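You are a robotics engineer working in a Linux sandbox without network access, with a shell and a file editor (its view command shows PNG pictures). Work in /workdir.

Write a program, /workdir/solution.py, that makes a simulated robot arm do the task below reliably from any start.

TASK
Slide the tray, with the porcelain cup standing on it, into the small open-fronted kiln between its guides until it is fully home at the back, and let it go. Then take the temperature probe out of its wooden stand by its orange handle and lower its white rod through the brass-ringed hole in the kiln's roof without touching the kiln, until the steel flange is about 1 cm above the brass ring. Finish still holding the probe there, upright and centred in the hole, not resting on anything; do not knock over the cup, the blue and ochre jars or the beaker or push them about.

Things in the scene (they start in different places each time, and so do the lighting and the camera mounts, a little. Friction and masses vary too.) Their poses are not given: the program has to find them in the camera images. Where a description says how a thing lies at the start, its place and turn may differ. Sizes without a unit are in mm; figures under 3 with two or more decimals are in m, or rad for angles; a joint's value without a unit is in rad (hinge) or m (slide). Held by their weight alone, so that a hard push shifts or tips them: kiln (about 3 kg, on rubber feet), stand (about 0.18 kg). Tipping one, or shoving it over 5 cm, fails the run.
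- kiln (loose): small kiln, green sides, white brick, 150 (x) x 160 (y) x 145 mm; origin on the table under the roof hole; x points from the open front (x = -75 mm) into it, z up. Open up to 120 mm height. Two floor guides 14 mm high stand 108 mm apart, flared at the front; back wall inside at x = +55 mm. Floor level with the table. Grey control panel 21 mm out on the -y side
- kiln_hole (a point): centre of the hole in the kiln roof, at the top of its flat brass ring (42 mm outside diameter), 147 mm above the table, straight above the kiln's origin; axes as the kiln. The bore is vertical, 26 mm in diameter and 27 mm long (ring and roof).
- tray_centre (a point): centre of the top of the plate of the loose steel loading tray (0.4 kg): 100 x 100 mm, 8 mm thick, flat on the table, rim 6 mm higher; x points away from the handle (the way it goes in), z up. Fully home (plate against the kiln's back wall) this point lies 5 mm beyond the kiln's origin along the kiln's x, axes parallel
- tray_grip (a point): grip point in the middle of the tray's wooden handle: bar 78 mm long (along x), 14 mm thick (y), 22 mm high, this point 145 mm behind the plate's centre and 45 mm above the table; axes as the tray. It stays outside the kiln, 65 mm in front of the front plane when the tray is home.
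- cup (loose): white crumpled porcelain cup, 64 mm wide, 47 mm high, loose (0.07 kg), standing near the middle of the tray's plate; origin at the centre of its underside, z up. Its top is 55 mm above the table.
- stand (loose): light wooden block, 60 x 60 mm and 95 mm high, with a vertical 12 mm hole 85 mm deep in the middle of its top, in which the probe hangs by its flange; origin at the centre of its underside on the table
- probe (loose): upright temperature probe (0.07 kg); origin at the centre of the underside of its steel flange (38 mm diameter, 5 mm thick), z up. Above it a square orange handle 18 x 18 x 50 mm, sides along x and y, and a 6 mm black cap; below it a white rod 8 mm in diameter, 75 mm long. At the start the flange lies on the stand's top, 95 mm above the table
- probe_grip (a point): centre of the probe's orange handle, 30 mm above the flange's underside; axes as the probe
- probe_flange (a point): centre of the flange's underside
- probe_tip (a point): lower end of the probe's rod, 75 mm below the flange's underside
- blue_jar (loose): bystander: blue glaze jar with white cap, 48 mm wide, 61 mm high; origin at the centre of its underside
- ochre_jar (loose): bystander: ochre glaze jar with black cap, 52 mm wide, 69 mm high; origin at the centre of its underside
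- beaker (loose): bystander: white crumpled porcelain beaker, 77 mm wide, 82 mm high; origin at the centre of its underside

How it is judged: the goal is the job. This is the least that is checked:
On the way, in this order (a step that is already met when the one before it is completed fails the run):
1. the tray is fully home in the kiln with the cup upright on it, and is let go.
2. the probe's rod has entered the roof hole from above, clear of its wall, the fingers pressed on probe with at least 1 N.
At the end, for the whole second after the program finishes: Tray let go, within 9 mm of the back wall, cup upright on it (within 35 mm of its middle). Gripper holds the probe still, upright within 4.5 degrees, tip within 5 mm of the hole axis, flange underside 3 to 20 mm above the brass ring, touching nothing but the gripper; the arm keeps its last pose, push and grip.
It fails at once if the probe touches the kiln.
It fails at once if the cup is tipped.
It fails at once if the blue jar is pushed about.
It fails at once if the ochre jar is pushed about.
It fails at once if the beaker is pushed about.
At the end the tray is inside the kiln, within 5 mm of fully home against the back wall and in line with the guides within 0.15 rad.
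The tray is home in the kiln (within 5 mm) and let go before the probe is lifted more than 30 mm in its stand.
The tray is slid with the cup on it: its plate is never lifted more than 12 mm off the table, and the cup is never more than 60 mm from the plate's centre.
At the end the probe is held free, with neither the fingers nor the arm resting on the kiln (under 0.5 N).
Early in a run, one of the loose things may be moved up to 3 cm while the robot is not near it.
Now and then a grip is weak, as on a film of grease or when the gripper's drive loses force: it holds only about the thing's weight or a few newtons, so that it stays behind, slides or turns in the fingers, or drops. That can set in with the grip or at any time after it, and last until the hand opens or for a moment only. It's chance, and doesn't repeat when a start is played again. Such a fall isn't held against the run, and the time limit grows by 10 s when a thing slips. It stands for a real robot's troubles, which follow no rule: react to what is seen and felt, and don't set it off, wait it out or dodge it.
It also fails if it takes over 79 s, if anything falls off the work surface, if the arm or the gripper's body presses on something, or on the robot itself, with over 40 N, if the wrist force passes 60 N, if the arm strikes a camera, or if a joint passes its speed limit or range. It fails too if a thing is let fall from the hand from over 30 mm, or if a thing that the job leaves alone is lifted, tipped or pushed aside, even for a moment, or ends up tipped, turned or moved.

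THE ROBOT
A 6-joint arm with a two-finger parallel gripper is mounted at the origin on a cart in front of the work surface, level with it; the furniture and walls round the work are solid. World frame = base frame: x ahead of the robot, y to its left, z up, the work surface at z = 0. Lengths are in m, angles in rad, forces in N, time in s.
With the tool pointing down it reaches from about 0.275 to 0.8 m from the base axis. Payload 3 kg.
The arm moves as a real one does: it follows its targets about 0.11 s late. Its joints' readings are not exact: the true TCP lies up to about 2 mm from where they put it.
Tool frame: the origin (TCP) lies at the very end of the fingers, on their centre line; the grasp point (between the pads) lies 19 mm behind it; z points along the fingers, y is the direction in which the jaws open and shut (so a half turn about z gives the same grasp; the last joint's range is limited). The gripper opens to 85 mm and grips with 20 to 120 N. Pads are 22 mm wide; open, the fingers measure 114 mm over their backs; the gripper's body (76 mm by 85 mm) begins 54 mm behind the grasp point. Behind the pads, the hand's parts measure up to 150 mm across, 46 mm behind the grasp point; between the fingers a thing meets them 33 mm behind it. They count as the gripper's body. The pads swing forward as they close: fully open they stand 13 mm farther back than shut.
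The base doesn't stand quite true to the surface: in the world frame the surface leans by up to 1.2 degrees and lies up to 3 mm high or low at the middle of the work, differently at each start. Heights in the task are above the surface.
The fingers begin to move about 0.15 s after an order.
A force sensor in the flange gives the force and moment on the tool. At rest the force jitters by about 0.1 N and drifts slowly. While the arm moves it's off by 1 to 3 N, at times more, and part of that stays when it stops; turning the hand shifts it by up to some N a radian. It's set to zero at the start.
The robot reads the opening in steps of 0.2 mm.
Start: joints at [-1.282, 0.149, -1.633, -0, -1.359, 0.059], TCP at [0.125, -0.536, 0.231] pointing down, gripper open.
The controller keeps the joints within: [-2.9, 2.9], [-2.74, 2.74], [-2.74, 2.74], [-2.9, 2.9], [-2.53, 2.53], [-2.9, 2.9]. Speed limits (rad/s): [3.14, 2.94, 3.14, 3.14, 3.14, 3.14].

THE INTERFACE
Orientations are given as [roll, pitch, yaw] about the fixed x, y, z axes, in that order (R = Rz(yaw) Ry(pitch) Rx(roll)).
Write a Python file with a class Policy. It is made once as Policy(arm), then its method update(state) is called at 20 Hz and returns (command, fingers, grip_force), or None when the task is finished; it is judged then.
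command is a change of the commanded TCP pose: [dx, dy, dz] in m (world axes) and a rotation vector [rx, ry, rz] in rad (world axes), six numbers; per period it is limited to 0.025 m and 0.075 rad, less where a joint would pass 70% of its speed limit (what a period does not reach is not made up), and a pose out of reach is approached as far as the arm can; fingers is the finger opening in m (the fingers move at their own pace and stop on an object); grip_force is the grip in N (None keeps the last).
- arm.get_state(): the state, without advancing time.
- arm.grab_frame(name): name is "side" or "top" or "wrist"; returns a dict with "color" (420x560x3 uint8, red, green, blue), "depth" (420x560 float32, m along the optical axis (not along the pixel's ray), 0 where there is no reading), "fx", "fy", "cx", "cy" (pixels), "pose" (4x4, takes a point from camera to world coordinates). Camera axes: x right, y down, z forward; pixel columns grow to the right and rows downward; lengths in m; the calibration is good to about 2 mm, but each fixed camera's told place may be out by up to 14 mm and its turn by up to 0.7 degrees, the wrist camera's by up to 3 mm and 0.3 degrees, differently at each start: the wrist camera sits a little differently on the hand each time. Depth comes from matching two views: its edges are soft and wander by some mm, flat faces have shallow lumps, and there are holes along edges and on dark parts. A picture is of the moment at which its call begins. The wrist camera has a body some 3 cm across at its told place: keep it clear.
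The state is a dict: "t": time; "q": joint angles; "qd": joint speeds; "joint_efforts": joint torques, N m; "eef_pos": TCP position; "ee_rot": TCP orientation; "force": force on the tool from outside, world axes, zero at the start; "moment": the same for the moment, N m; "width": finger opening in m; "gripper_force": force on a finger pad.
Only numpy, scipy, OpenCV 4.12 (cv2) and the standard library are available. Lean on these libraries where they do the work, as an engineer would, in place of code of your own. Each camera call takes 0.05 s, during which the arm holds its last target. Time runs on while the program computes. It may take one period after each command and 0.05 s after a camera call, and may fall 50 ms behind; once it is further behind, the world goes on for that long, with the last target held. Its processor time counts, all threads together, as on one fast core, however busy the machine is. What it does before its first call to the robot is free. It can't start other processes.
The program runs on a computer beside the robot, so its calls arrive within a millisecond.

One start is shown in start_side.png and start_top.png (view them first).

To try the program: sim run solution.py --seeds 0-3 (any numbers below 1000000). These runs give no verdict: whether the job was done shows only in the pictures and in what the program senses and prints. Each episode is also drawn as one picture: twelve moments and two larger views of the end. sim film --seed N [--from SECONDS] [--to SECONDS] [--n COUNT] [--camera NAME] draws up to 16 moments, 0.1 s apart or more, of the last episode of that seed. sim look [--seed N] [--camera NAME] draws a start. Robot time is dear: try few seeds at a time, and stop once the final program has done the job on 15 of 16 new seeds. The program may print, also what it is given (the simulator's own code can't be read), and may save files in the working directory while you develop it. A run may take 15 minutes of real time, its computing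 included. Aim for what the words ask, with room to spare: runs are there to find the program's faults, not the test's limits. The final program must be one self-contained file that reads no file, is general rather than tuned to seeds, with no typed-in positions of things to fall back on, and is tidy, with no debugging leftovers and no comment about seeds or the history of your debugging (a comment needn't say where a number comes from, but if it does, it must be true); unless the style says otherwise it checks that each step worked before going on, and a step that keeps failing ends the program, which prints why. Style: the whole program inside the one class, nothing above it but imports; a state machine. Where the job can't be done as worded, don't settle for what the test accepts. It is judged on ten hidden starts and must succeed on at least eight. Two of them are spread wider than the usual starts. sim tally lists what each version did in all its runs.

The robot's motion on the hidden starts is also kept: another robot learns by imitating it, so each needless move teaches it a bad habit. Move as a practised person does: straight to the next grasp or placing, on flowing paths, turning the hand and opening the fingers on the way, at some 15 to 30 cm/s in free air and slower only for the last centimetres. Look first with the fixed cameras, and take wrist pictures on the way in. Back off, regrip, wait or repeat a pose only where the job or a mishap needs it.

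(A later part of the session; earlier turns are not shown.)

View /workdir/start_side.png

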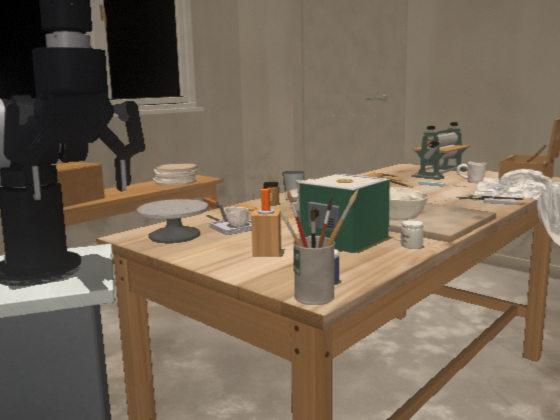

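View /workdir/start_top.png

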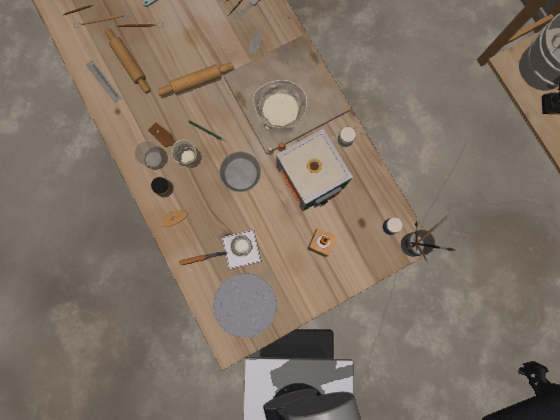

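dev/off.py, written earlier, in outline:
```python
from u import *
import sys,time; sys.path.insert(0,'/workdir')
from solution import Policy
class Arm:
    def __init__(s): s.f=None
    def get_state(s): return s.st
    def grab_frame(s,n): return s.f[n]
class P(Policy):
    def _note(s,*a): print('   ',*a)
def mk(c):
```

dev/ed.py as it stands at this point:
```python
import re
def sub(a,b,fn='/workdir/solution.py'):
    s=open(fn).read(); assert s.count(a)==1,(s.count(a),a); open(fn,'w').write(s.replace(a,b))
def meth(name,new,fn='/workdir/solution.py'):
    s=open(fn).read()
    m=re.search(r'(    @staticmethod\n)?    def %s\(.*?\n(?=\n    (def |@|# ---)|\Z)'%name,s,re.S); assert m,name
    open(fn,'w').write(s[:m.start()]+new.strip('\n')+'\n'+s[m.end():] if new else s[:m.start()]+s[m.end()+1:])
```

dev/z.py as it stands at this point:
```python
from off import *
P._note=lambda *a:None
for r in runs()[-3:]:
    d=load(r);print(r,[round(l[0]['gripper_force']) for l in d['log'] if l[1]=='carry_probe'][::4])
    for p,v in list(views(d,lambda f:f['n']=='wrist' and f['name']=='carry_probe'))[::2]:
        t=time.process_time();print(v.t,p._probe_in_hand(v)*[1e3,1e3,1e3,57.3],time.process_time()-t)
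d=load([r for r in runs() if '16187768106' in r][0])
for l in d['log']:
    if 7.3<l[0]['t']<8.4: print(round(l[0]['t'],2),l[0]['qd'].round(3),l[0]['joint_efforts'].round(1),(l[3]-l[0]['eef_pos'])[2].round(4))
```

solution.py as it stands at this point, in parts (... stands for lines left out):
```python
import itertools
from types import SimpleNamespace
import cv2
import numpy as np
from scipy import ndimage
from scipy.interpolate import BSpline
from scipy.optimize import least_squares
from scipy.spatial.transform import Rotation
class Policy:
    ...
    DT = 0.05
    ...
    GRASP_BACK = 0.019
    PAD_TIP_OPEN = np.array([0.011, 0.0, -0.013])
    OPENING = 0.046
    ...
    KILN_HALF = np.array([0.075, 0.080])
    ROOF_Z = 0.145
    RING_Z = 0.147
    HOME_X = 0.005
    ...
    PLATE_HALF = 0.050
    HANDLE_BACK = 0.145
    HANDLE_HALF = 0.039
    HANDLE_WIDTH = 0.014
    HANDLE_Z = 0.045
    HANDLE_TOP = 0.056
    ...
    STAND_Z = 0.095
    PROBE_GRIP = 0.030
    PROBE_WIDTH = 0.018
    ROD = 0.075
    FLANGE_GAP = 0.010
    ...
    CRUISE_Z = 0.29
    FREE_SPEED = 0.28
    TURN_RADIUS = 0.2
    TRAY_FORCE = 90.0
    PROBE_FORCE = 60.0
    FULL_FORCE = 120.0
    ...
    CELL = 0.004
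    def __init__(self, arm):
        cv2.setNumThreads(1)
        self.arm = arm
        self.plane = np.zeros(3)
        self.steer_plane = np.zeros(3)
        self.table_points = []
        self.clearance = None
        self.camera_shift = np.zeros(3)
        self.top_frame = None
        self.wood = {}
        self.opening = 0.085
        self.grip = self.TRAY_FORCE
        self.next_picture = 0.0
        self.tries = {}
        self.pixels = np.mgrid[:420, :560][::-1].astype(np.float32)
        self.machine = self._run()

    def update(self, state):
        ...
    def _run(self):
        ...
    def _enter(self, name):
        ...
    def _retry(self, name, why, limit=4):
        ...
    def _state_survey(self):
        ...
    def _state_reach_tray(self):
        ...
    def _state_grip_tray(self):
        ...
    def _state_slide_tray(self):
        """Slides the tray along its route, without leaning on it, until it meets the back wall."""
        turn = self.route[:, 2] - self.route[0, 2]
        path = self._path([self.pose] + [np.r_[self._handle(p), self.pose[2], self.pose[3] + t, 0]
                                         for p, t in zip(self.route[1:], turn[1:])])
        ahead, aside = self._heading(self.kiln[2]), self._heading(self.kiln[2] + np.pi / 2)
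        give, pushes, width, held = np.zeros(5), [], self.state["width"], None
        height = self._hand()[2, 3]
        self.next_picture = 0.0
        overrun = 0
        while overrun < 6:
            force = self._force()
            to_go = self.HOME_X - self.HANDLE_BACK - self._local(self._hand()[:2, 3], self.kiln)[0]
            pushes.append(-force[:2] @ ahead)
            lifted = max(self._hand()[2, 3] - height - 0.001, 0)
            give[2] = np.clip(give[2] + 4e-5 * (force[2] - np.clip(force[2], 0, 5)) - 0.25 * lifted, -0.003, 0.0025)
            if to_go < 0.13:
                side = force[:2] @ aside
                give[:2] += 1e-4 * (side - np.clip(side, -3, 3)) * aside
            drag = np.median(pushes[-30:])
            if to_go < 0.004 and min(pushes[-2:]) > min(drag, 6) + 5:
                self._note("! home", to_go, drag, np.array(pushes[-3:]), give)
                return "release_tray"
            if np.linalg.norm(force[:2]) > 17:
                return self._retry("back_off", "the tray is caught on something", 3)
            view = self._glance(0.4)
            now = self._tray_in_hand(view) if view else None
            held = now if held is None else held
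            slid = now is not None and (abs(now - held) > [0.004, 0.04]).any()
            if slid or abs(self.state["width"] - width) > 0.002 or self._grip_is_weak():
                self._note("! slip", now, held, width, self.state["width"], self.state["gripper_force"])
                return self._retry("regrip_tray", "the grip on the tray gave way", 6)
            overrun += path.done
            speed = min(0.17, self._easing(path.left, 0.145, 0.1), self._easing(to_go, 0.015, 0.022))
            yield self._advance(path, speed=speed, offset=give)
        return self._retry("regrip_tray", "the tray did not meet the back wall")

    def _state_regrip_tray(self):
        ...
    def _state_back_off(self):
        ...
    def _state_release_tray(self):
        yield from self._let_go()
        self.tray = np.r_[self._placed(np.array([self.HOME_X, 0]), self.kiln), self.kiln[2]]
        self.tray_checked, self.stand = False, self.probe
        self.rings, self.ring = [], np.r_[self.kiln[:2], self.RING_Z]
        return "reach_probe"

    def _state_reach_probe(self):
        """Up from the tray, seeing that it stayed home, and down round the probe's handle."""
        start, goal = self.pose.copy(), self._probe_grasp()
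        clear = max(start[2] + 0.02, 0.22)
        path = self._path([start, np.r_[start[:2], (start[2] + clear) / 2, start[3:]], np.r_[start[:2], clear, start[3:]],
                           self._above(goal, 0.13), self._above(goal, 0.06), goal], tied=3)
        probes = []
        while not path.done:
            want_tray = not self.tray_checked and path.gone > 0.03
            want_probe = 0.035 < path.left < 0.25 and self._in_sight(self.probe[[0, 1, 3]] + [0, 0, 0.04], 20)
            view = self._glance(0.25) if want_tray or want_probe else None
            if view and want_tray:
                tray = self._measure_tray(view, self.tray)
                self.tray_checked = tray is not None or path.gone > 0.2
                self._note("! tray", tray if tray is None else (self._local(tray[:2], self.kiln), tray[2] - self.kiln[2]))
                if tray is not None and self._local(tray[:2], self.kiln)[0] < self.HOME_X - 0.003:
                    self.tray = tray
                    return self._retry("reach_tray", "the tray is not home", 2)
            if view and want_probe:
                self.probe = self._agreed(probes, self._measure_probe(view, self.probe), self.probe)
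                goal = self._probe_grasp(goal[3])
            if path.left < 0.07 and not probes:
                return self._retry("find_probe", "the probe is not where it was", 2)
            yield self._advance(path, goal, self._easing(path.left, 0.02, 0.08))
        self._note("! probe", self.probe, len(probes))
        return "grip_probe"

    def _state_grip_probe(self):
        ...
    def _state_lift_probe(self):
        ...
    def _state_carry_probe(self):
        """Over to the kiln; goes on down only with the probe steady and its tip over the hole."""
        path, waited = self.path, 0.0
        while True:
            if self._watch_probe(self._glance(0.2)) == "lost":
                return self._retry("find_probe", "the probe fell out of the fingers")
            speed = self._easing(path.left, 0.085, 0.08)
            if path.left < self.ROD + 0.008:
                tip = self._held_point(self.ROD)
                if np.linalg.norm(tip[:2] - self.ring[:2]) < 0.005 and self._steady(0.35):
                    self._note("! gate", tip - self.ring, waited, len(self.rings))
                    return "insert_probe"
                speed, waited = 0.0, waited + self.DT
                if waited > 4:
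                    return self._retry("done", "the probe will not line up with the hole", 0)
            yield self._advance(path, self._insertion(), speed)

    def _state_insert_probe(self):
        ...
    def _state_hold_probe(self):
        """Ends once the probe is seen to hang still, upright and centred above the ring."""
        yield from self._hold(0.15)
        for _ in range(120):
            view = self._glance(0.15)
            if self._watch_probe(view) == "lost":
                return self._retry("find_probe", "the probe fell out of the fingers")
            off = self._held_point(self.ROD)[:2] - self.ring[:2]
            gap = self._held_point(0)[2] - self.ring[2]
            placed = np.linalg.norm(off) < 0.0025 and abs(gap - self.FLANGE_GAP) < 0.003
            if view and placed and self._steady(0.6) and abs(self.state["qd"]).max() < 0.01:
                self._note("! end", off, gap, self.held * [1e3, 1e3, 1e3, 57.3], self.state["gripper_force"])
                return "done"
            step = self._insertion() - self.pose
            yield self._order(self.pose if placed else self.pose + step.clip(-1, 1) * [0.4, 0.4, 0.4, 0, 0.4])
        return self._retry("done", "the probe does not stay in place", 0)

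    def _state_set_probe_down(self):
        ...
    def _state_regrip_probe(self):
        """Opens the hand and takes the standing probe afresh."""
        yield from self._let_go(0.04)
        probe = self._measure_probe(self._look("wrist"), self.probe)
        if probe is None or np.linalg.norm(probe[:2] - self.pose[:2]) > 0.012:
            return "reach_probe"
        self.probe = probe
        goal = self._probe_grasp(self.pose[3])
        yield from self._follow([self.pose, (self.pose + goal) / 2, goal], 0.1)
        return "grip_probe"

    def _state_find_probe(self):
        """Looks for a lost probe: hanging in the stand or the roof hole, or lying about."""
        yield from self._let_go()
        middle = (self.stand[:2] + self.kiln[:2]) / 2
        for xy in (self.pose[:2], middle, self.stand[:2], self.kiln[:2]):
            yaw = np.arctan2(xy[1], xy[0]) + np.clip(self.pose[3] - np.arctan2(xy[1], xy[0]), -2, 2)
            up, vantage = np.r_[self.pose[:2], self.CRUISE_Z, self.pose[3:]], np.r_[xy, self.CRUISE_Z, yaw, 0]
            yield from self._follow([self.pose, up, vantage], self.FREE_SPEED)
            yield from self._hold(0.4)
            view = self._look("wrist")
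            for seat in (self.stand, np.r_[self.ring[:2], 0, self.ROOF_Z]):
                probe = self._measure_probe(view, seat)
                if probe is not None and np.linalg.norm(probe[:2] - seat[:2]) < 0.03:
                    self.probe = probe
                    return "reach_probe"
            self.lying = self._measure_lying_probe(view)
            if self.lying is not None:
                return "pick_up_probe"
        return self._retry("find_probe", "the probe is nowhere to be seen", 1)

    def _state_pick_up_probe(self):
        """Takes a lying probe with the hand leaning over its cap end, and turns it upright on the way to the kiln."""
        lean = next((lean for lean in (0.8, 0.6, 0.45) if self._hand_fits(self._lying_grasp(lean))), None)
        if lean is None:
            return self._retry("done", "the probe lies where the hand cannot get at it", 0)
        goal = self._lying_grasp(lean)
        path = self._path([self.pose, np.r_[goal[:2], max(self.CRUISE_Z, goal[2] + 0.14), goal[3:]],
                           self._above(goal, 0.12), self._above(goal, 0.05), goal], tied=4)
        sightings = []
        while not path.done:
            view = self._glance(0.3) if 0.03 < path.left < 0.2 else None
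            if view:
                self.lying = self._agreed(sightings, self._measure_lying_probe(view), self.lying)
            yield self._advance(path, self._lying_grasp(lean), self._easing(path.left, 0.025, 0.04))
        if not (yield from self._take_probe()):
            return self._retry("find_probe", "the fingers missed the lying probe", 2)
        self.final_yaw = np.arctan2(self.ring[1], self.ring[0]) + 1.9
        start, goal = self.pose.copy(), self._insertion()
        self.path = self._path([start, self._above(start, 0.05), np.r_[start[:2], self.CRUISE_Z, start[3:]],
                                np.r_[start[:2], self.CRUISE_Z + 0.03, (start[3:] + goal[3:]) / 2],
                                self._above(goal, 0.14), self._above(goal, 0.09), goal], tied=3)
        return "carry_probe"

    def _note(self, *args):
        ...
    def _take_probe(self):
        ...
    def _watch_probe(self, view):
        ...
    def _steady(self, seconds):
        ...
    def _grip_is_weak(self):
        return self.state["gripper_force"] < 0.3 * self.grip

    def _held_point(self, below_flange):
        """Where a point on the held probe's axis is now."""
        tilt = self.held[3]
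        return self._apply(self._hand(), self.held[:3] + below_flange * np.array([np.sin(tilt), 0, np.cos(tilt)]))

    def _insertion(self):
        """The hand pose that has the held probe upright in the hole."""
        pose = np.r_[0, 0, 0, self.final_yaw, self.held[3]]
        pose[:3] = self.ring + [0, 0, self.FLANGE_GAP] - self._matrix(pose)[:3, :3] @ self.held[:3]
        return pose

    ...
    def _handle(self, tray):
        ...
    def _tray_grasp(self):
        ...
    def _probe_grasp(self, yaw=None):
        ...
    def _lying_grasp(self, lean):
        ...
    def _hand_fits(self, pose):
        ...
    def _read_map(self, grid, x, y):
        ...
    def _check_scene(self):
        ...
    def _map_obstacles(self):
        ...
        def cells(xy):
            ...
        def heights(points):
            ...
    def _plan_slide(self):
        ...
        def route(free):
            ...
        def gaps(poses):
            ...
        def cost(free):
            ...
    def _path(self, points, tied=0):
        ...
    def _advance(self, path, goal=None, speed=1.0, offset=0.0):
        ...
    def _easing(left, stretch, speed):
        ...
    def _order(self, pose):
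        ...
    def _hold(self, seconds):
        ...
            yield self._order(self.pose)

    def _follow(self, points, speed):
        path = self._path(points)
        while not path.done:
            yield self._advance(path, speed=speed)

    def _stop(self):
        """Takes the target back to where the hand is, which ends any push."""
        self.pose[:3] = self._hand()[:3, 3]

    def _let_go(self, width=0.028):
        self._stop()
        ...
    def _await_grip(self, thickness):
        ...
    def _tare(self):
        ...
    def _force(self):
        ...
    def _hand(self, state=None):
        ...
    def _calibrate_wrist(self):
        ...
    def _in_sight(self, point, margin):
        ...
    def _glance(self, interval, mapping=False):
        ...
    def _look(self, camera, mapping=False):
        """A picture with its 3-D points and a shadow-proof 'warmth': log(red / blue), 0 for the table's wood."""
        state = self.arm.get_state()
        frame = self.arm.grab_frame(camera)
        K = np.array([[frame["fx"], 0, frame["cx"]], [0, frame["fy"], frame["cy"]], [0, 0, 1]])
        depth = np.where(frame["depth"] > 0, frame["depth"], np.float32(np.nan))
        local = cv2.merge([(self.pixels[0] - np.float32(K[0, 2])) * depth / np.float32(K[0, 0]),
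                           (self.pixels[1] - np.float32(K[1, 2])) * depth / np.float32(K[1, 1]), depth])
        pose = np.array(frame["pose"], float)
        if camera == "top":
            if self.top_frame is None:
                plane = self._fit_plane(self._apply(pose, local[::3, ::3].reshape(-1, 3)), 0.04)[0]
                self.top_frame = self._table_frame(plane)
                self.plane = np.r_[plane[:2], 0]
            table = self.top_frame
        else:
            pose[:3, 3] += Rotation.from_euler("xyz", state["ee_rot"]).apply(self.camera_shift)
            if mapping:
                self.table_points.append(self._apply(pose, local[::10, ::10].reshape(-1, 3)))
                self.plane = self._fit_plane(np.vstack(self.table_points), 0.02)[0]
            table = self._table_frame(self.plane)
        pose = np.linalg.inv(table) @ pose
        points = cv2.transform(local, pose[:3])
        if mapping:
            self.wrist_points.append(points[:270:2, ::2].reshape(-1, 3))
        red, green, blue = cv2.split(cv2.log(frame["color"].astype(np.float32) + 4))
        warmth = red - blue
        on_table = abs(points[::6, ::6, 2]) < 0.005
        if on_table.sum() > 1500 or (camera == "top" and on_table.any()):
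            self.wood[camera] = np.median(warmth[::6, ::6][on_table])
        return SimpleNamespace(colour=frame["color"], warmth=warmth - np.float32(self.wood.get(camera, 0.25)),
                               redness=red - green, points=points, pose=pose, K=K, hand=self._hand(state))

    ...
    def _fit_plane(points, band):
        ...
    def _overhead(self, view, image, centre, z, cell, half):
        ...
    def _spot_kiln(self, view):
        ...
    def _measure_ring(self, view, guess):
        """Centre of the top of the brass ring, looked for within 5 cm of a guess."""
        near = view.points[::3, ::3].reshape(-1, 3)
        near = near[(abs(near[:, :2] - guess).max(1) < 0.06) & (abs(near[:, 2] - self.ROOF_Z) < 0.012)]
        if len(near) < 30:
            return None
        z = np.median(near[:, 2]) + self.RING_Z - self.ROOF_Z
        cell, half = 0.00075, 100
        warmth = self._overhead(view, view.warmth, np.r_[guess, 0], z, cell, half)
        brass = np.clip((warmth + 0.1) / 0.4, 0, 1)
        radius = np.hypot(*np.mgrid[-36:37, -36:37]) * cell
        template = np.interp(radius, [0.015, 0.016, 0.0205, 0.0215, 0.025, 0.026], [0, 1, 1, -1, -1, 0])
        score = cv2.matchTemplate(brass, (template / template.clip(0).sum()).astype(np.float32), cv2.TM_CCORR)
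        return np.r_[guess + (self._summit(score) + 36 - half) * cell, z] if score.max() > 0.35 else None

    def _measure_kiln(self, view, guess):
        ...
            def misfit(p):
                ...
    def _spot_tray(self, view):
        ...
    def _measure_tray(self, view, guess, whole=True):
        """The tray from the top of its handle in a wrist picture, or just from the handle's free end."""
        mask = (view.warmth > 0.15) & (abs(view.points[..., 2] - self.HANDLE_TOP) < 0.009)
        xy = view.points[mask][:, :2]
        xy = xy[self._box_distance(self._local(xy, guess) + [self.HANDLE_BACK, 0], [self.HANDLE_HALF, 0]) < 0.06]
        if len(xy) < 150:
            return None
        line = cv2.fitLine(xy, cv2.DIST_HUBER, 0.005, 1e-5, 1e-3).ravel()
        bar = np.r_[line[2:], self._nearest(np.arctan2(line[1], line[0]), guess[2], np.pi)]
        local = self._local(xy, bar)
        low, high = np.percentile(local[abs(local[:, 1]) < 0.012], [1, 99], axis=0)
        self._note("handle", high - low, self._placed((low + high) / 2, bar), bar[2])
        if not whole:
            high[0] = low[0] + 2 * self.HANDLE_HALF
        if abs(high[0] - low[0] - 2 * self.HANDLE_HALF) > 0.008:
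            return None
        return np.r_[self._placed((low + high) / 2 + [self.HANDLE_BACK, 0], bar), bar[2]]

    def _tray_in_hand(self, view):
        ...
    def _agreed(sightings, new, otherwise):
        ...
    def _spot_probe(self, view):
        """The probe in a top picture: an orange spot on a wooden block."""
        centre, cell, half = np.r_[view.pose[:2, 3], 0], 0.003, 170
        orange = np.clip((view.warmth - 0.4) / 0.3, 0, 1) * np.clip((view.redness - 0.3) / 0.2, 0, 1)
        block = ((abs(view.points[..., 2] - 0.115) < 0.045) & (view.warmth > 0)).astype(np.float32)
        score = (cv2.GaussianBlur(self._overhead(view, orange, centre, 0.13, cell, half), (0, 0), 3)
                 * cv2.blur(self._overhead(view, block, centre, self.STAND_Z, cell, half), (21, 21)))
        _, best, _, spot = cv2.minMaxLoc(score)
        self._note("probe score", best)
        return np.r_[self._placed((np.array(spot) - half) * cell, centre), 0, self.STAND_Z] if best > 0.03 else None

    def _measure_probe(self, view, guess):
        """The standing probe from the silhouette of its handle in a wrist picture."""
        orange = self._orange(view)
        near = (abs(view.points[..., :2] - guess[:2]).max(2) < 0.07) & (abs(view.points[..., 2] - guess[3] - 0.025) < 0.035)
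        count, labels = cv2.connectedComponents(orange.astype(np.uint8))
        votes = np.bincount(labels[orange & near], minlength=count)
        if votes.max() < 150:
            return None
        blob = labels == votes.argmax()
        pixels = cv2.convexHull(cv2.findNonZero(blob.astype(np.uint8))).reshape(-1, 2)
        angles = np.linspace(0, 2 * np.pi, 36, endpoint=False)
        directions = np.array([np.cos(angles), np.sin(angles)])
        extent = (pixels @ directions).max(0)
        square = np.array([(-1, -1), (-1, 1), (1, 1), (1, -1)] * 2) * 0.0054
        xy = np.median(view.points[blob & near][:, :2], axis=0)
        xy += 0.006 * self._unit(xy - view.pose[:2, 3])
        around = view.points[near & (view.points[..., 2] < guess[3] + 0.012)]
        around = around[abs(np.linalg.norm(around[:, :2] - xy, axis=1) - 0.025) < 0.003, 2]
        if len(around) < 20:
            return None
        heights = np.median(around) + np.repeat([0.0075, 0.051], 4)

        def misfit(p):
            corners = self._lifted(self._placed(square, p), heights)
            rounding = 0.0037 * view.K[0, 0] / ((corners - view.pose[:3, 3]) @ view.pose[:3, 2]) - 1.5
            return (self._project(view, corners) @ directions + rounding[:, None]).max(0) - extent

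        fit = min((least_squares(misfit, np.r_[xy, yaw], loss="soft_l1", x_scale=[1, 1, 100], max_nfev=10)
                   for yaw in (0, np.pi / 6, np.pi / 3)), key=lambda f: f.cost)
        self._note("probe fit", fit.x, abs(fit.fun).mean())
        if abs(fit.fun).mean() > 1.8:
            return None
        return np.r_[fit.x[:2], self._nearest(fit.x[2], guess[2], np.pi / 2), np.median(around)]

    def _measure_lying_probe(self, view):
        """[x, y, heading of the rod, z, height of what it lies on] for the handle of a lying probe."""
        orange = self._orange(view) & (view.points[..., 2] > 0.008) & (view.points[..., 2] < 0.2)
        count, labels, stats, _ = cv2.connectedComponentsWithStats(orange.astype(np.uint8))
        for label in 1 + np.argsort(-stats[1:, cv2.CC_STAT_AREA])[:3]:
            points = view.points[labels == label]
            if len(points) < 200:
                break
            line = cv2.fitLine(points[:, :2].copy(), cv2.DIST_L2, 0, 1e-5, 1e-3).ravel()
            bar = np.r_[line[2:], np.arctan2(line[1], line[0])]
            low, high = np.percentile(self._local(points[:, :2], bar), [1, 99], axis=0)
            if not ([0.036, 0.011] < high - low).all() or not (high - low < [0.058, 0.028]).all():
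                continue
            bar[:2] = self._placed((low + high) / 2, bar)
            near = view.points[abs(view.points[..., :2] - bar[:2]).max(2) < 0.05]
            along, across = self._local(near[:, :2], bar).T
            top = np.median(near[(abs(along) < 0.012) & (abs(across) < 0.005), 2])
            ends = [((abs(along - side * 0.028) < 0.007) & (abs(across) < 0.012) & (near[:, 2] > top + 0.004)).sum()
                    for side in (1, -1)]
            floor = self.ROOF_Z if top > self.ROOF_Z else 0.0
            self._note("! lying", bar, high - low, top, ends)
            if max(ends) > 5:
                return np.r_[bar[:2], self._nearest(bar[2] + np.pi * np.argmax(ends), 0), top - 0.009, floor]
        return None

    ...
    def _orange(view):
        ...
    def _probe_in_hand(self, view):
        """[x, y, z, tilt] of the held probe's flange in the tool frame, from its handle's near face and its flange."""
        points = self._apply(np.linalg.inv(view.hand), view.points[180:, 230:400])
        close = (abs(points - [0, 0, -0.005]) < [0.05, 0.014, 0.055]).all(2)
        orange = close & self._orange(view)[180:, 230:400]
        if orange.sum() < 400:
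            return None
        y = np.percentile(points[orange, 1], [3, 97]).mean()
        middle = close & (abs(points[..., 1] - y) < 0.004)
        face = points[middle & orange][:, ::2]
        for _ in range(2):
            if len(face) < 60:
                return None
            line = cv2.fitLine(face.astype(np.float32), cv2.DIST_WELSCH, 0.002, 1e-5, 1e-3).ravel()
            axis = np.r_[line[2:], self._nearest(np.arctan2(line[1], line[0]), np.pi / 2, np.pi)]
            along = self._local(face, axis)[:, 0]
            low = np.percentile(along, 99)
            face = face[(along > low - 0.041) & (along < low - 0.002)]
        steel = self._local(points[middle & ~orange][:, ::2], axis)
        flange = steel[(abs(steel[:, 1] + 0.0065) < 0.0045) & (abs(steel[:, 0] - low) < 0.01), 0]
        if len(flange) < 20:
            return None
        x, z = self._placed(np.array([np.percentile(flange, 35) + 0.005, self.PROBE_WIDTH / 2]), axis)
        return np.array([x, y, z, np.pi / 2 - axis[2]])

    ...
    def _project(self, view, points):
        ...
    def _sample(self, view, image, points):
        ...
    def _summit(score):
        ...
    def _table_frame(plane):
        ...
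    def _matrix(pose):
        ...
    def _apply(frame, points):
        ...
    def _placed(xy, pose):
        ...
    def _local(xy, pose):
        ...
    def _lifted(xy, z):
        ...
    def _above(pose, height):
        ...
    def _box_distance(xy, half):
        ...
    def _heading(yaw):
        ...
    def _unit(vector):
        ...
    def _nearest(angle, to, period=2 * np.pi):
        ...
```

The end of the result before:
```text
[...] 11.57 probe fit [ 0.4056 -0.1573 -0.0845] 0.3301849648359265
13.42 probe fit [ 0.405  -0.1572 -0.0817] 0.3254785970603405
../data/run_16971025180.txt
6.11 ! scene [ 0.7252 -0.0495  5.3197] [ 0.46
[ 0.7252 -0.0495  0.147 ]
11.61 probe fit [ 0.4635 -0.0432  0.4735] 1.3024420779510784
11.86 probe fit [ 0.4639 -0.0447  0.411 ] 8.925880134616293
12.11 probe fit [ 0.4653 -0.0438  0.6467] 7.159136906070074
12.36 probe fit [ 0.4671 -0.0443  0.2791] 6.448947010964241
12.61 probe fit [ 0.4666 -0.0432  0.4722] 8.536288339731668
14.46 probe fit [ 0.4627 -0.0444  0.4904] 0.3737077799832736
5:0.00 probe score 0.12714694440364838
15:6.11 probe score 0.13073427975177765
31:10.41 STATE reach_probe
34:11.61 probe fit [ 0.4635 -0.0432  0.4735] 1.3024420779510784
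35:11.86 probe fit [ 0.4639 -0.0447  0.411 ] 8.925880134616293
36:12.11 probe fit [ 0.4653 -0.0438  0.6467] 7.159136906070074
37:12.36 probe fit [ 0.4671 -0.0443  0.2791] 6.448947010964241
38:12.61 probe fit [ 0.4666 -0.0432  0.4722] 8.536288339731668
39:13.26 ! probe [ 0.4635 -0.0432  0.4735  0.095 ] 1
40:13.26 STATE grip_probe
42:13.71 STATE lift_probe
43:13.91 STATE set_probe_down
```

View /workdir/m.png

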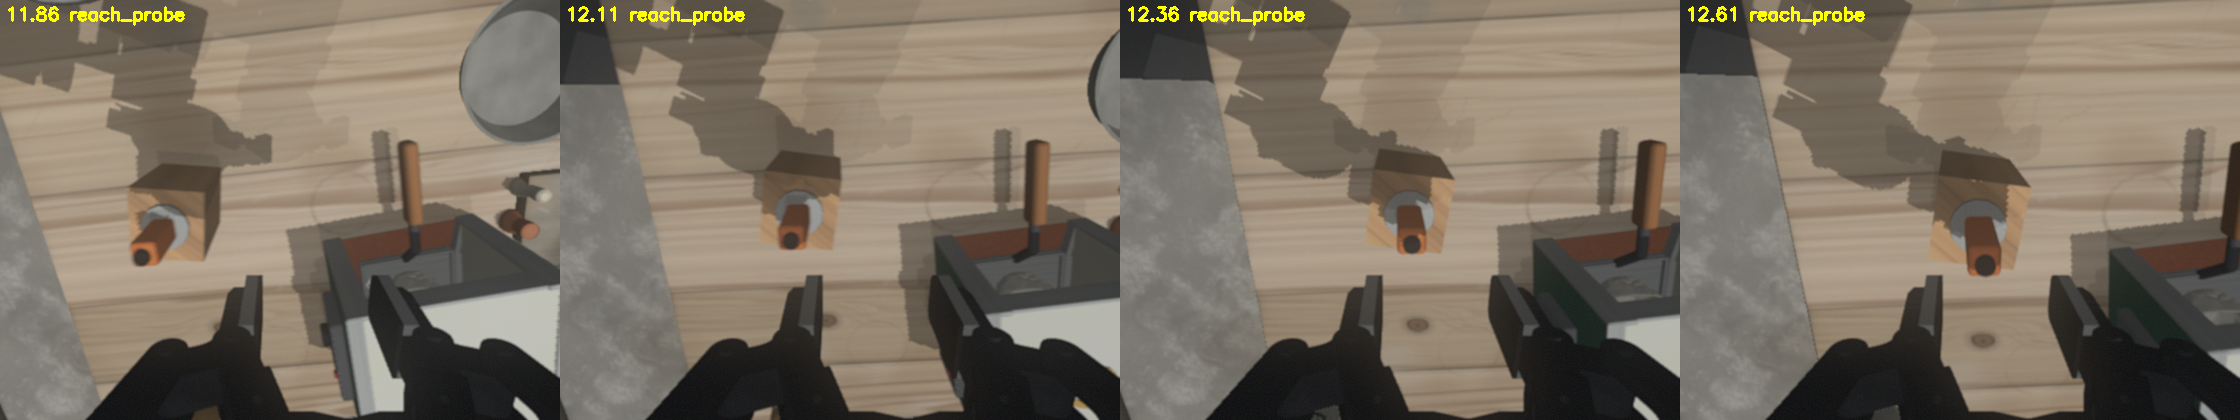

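```bash
cd /workdir/dev; cat > z.py <<'E'
from off import *
import re
P._note=lambda *a:None
for r in runs():
    m=re.search(r'! probe \[([^\]]*)\]',open(r+'.txt').read())
    if not m: continue
    pr=np.array(m.group(1).split(),float);d=load(r);H=[];S=[];T=[];F=[];B=[]
    for p,v in views(d,lambda f:f['n']=='wrist' and f['name'] in('reach_probe','carry_probe')):
        Q=v.points;rr=np.linalg.norm(Q[...,:2]-pr[:2],axis=2);X=np.dstack([v.warmth,v.redness]);er=lambda m:cv2.erode(m.astype('uint8'),np.ones((5,5)))>0
        if v.f['name']=='reach_probe':
            H.append(X[er((rr<.014)&(Q[...,2]>.105)&(Q[...,2]<.145))]);S.append(X[er((rr>.022)&(rr<.045)&(Q[...,2]>.03)&(Q[...,2]<.1))]);T.append(X[::9,::9][abs(Q[::9,::9,2])<.003])
            lk=p._local(Q[...,:2],d['kiln']);B.append(X[er((abs(lk[...,0]+.14)<.03)&(abs(lk[...,1])<.012)&(abs(Q[...,2]-.05)<.01))])
        else:
            L=p._apply(np.linalg.inv(v.hand),Q);F.append(X[er((abs(L-[.01,0,-.015])<[.004,.006,.018]).all(2))])
    print(r[-11:],round(p.wood['wrist'],2),*[n+str(np.percentile(np.vstack(A),q,axis=0).T.round(2).ravel()) for n,A,q in (('H',H,[2,50]),('inhand',F,[2,50]),('S',S,[50,99]),('T',T,[50,97]),('bar',B,[2,50]))])
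E
python3 z.py
```

```text
16465237611 0.26 H[0.55 0.73 0.48 0.54] inhand[0.64 0.74 0.5  0.54] S[0.16 0.22 0.16 0.19] T[0.   0.09 0.11 0.16] bar[0.28 0.4  0.27 0.33]
16469750892 0.24 H[0.63 0.75 0.46 0.51] inhand[0.65 0.75 0.47 0.51] S[0.23 0.27 0.2  0.22] T[0.   0.07 0.1  0.14] bar[0.28 0.36 0.26 0.3 ]
16471473095 0.2 H[0.69 0.81 0.48 0.52] inhand[0.73 0.81 0.49 0.53] S[0.21 0.24 0.18 0.2 ] T[0.   0.08 0.09 0.13] bar[0.27 0.41 0.23 0.29]
16472548108 0.23 H[0.45 0.57 0.39 0.45] inhand[0.48 0.62 0.42 0.47] S[0.19 0.24 0.18 0.21] T[-0.    0.08  0.1   0.15] bar[0.17 0.37 0.21 0.3 ]
16800258738 0.33 H[0.4  0.73 0.45 0.56] inhand[0.64 0.71 0.52 0.55] S[0.19 0.23 0.24 0.26] T[0.   0.07 0.14 0.19] bar[0.28 0.34 0.31 0.34]
16971025180 0.26 H[0.24 0.41 0.29 0.37] inhand[-0.2   0.53  0.02  0.44] S[0.19 0.25 0.19 0.22] T[0.   0.07 0.1  0.14] bar[0.17 0.34 0.2  0.28]
17030208894 0.28 H[0.62 0.75 0.51 0.55] inhand[0.7  0.77 0.53 0.56] S[0.23 0.26 0.21 0.23] T[-0.    0.07  0.11  0.15] bar[0.33 0.39 0.31 0.34]
```

```bash
cd /workdir/dev; cat > e1.py <<'E'
from ed import *
sub('''        warmth = red - blue
''','''        tint = np.array([red - blue, red - green])
''')
sub('''            self.wood[camera] = np.median(warmth[::6, ::6][on_table])
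        return SimpleNamespace(colour=frame["color"], warmth=warmth - np.float32(self.wood.get(camera, 0.25)),
                               redness=red - green, points=points, pose=pose, K=K, hand=self._hand(state))
''','''            self.wood[camera] = np.median(tint[:, ::6, ::6][:, on_table], axis=1)
        warmth, redness = tint - self.wood.get(camera, np.zeros(2, np.float32))[:, None, None]
        return SimpleNamespace(colour=frame["color"], warmth=warmth, redness=redness, points=points,
                               pose=pose, K=K, hand=self._hand(state))
''')
sub('''"""A picture with its 3-D points and a shadow-proof 'warmth': log(red / blue), 0 for the table's wood."""''','''"""A picture with its 3-D points and two shadow-proof colour measures, both 0 for the table's wood:
        warmth, log(red / blue), and redness, log(red / green)."""''')
sub("orange = np.clip((view.warmth - 0.4) / 0.3, 0, 1) * np.clip((view.redness - 0.3) / 0.2, 0, 1)","orange = 0.1 + np.clip((view.redness - 0.18) / 0.2, 0, 1)")
sub("mask = (view.warmth > 0.15) &","mask = (view.warmth > 0.1) &")
meth('_measure_probe','''
    def _measure_probe(self, view, guess):
        """[x, y, yaw, height of its seat] of an upright probe: a square fitted to the points on its handle."""
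        near = abs(view.points[..., :2] - guess[:2]).max(2) < 0.09
        points, red = view.points[near], view.redness[near] > 0.1
        rise = points[:, 2] - guess[3]
        top = points[red & (abs(rise - 0.052) < 0.008), :2]
        if len(top) < 30:
            return None
        xy = np.median(top, axis=0)
        radius = np.linalg.norm(points[:, :2] - xy, axis=1)
        seat = rise[(abs(radius - 0.026) < 0.003) & (abs(rise) < 0.012)]
        sides = points[red & (radius < 0.025) & (abs(rise - 0.03) < 0.018), :2]
        if len(seat) < 20 or len(sides) < 40:
            return None
        top = top[np.linalg.norm(top - xy, axis=1) < 0.025]
        sides, top = sides[::1 + len(sides) // 200], top[::1 + len(top) // 200]

        def misfit(p):
            return np.r_[self._box_distance(self._local(sides, p), self.PROBE_WIDTH / 2),
                         self._box_distance(self._local(top, p), self.PROBE_WIDTH / 2 - 0.001).clip(0)]

        fit = min((least_squares(misfit, np.r_[xy, yaw], loss="soft_l1", f_scale=5e-4, x_scale=[1, 1, 100], max_nfev=12)
                   for yaw in (0, np.pi / 6, np.pi / 3)), key=lambda f: f.cost)
        self._note("probe fit", fit.x, np.median(abs(fit.fun[:len(sides)])), len(sides), len(top))
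        if np.median(abs(fit.fun[:len(sides)])) > 0.0015:
            return None
        return np.r_[fit.x[:2], self._nearest(fit.x[2], guess[2], np.pi / 2), guess[3] + np.median(seat)]
''')
meth('_orange','')
sub("orange = self._orange(view) & (view.points[..., 2] > 0.008)","orange = (view.redness > 0.15) & (view.points[..., 2] > 0.008)")
sub('''        orange = close & self._orange(view)[180:, 230:400]
        if orange.sum() < 400:
''','''        redness = cv2.medianBlur(view.redness[180:, 230:400], 3)
        count, labels = cv2.connectedComponents((close & (redness > 0.08)).astype(np.uint8))
        orange = labels == np.argmax(np.bincount(labels.ravel(), (redness ** 2 * (labels > 0)).ravel()))
        if count < 2 or orange.sum() < 400:
''')
sub("return np.r_[guess + (self._summit(score)","self._note('ring score', score.max())\n        return np.r_[guess + (self._summit(score)")
sub("& (near[:, 2] > top + 0.004)).sum()\n                    for side in (1, -1)]","& (abs(near[:, 2] - top - 0.012) < 0.008))\n                    .sum() for side in (1, -1)]")
sub('''                self.lying = self._agreed(sightings, self._measure_lying_probe(view), self.lying)
''','''                lying = self._measure_lying_probe(view)
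                if lying is not None:
                    lying[2] = self._nearest(lying[2], self.lying[2], np.pi)
                    self.lying = self._agreed(sightings, lying, self.lying)
''')
sub('''    def _stop(self):''','''    def _resync(self):
        """At rest, takes up what the arm has left undone of its orders, as it does at a joint's speed limit."""
        rot = Rotation.from_euler("xyz", self.state["ee_rot"]).as_matrix()
        behind = (np.linalg.norm(self.state["eef_pos"] - self.sent_pos) > 0.003
                  or Rotation.from_matrix(rot @ self.sent_rot.T).magnitude() > 0.015)
        self.stuck = self.stuck + 1 if behind and abs(self.state["qd"]).max() < 0.015 else 0
        if self.stuck > 6:
            self.sent_pos, self.sent_rot, self.stuck = np.array(self.state["eef_pos"], float), rot, 0

    def _stop(self):''')
sub("        self.next_picture = 0.0\n        self.tries","        self.next_picture = 0.0\n        self.stuck = 0\n        self.tries")
sub("                speed, waited = 0.0, waited + self.DT\n","                speed, waited = 0.0, waited + self.DT\n                self._resync()\n")
sub("            step = self._insertion() - self.pose\n","            self._resync()\n            step = self._insertion() - self.pose\n")
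sub('''            yield from self._hold(0.4)
            view = self._look("wrist")
            for seat''','''            for _ in range(10):
                self._resync()
                yield self._order(self.pose)
            view = self._look("wrist")
            for seat''')
sub("speed = min(0.17, self._easing(path.left, 0.145, 0.1), self._easing(to_go, 0.015, 0.022))","speed = min(0.17, self._easing(path.left, 0.15, 0.1), self._easing(path.left, 0.024, 0.016))")
sub("if np.linalg.norm(tip[:2] - self.ring[:2]) < 0.005 and self._steady(0.35):","if np.linalg.norm(tip[:2] - self.ring[:2]) < 0.005 and self._held_tilt() < 0.04 and self._steady(0.35):")
sub("placed = np.linalg.norm(off) < 0.0025 and abs(gap - self.FLANGE_GAP) < 0.003","placed = np.linalg.norm(off) < 0.0025 and abs(gap - self.FLANGE_GAP) < 0.003 and self._held_tilt() < 0.03")
sub('''    def _insertion(self):''','''    def _held_tilt(self):
        return np.linalg.norm((self._held_point(1.0) - self._held_point(0))[:2])

    def _insertion(self):''')
E
python3 e1.py; cat > z.py <<'E'
from off import *
import re
N=[];P._note=lambda s,*a:N.append(a)
for c in caps():
    p=mk(c);v=p._look('top');N.clear();p._spot_kiln(v);print(p._spot_probe(v),[round(float(n[1]),2) for n in N if 'score' in n[0]])
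for r in runs():
    m=re.search(r'! probe \[([^\]]*)\]',open(r+'.txt').read())
    if not m: continue
    pr=np.array(m.group(1).split(),float);d=load(r);print(r);H=[];RS=[]
    for p,v in views(d,lambda f:f['n']=='wrist'):
        N.clear()
        if v.f['name']=='reach_probe':
            t=time.process_time();q=p._measure_probe(v,pr+[.02,-.02,0,0])
            if N: print('  ',v.t,None if q is None else ((q-pr)*[1e3,1e3,57,1e3]).round(1),N[0][2:],round(time.process_time()-t,3))
        if v.f['name'][:4] in ('lift','carr','inse','hold'):
            h=p._probe_in_hand(v);H.append(np.full(4,np.nan) if h is None else h*[1e3,1e3,1e3,57.3])
        if v.f['name'][:7] in ('reach_t','carry_p'):
            p._measure_ring(v,d['kiln'][:2]);RS+=[round(float(n[1]),2) for n in N if 'score' in n[0]]
    print('  held',np.nanmedian(H,0),np.nanstd(H,0),np.isnan(H).sum()//4,RS[:12])
E
python3 z.py
```

```text
[ 0.4364 -0.1205  0.      0.095 ] [0.9, 0.28]
[ 0.4183 -0.153   0.      0.095 ] [0.92, 0.33]
[ 0.4203 -0.0995  0.      0.095 ] [0.92, 0.24]
[ 0.394  -0.1503  0.      0.095 ] [0.92, 0.24]
[ 0.4671 -0.0716  0.      0.095 ] [0.92, 0.36]
[ 0.4441 -0.1513  0.      0.095 ] [0.89, 0.22]
[ 0.4125 -0.1175  0.      0.095 ] [0.88, 0.14]
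[ 0.429  -0.1526  0.      0.095 ] [0.9, 0.25]
[ 0.4712 -0.1146  0.      0.095 ] [0.91, 0.25]
[ 0.4793 -0.0347  0.      0.095 ] [0.92, 0.15]
[ 0.4725 -0.1309  0.      0.095 ] [0.91, 0.27]
[ 0.4245 -0.102   0.      0.095 ] [0.89, 0.23]
/workdir/data/run_16465237611
   10.5667 [-1.3  0.5 -2.9 -0.7] (np.float64(0.00037371606955662745), 173, 156) 0.046
   10.8167 [-0.8  0.9 -0.3 -0.5] (np.float64(0.0006048431898172113), 175, 177) 0.05
   11.0667 [-0.9  0.3  2.5 -0.4] (np.float64(0.0005662951576938021), 159, 159) 0.047
   11.3167 [ 0.1  0.8 -0.1 -0.1] (np.float64(0.0006099040934806812), 172, 182) 0.049
   11.5667 [ 0.5  0.7  2.9 -0.1] (np.float64(0.0003784821001855676), 192, 192) 0.051
  held [ 1.8181  0.3179 11.6143 -0.454 ] [0.2063 0.0317 0.1135 0.3672] 0 [0.64, 0.87, 0.9, 0.05, 0.03, 0.03, 0.42, 0.94, 0.92, 0.91, 0.91, 0.93]
/workdir/data/run_16469750892
   11.0083 [ 0.3 -0.3  4.7 -0.4] (np.float64(0.0005472921080429457), 166, 156) 0.044
   11.2583 [-0.3 -0.1  1.5 -0.2] (np.float64(0.00056667134030766), 175, 148) 0.05
   11.5083 [-0.1 -0.  -0.5 -0.3] (np.float64(0.00032686594874641213), 166, 188) 0.056
   11.7583 [ 0.2  0.3  4.9 -0.2] (np.float64(0.0004377774097529775), 178, 175) 0.048
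  held [ 1.7558  0.1511 11.9489 -0.139 ] [0.1961 0.0282 0.1084 0.3295] 0 [0.89, 0.92, 0.28, 0.03, 0.03, 0.03, 0.46, 0.93, 0.92, 0.91, 0.9, 0.85]
/workdir/data/run_16471473095
   11.9167 [-0.3  0.   5.  -0.2] (np.float64(0.0004028438069997751), 174, 172) 0.047
   12.1667 [ 0.3  0.3 -4.9 -0.2] (np.float64(0.0002906741648929737), 166, 153) 0.045
   12.4167 [-0.7  0.2 -6.6 -0.3] (np.float64(0.00038514137581424114), 157, 175) 0.047
   12.6667 [-0.1  0.1 -0.7 -0.1] (np.float64(0.00032360408371674525), 165, 199) 0.044
   12.9167 [-0.1  0.8  2.4 -0.1] (np.float64(0.00035494302019964223), 173, 187) 0.047
  held [ 0.7568  0.2114 11.7923 -0.3818] [0.1667 0.0231 0.0826 0.2815] 0 [0.91, 0.94, 0.94, 0.03, 0.27, 0.74, 0.94, 0.94, 0.93, 0.92, 0.93, 0.89]
/workdir/data/run_16472548108
   10.5667 [ 0.1 -0.  -7.5 -0.1] (np.float64(0.0005423787971095863), 181, 152) 0.043
   10.8167 [-0.7  0.5  0.2  0. ] (np.float64(0.00048748027051578706), 167, 152) 0.045
   11.0667 [-0.4  0.2 -7.2 -0.1] (np.float64(0.0004051953419746731), 165, 145) 0.045
   11.3167 [-0.   1.   5.1 -0. ] (np.float64(0.0005056573041545345), 181, 192) 0.043
   11.5667 [ 0.1  0.7 -3.1 -0.2] (np.float64(0.00037361488754878575), 162, 200) 0.047
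  held [ 1.3213  0.1455 11.622   0.4584] [0.1548 0.0234 0.2202 0.2339] 0 [0.91, 0.9, 0.91, 0.03, 0.66, 0.91, 0.91, 0.9, 0.89, 0.83]
/workdir/data/run_16800258738
   11.9 [-0.7  0.8  7.5 -0.4] (np.float64(0.0006300487997955573), 156, 148) 0.044
   12.15 [ 0.7  1.  -5.7 -0.2] (np.float64(0.000443257012840567), 152, 120) 0.042
   12.4 [ 0.5  0.4  5.4 -0.1] (np.float64(0.00032259998087137785), 174, 189) 0.049
   12.65 [ 0.4  0.7 -2.1 -0.2] (np.float64(0.0003926623701457797), 180, 192) 0.05
  held [ 0.474   0.0423 11.9833 -0.6003] [ 0.3657  0.9121 11.9838  0.4948] 1 [0.82, 0.83, 0.85, 0.03, 0.19, 0.88, 0.86]
/workdir/data/run_16971025180
   11.6083 [ 2.   1.2  3.6 -0.3] (np.float64(0.0005214468972450925), 173, 188) 0.045
   11.8583 [ 1.8  0.9 -3.7 -0. ] (np.float64(0.0004355141815199524), 192, 178) 0.047
   12.1083 [ 1.7  0.6 -4.8  0.1] (np.float64(0.00042921816497274584), 162, 153) 0.044
   12.3583 [2.6 2.1 4.4 0.2] (np.float64(0.0003580333146548532), 175, 173) 0.05
   12.6083 [ 2.4  1.6 -1.8  0.2] (np.float64(0.00030218764187448476), 198, 161) 0.049
  held [ 1.0317  0.121  11.4436 -0.151 ] [0.126  0.0271 0.1285 0.2244] 1 [0.83, 0.83, 0.84, 0.03, 0.22]
/workdir/data/run_17030208894
   10.325 [ 0.7  0.  -1.9 -0. ] (np.float64(0.0006438286092474137), 188, 194) 0.046
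   10.575 [ 0.3  0.3  2.  -0. ] (np.float64(0.00034665901198115395), 174, 183) 0.052
   10.825 [-0.7 -0.1 -7.5 -0.2] (np.float64(0.0003441938058298972), 175, 177) 0.053
   11.075 [-0.3  0.7  3.4 -0. ] (np.float64(0.0004597588650249798), 175, 189) 0.051
   11.325 [-0.   0.5  0.7 -0.2] (np.float64(0.00032735611493896373), 168, 167) 0.049
  held [23.0533  0.3234 11.3319 57.0951] [ 7.0068  0.0591  0.1424 17.6688] 1 [0.94, 0.93, 0.94, 0.03, 0.12, 0.27, 0.92, 0.92, 0.91, 0.18, 0.03, 0.03]
```

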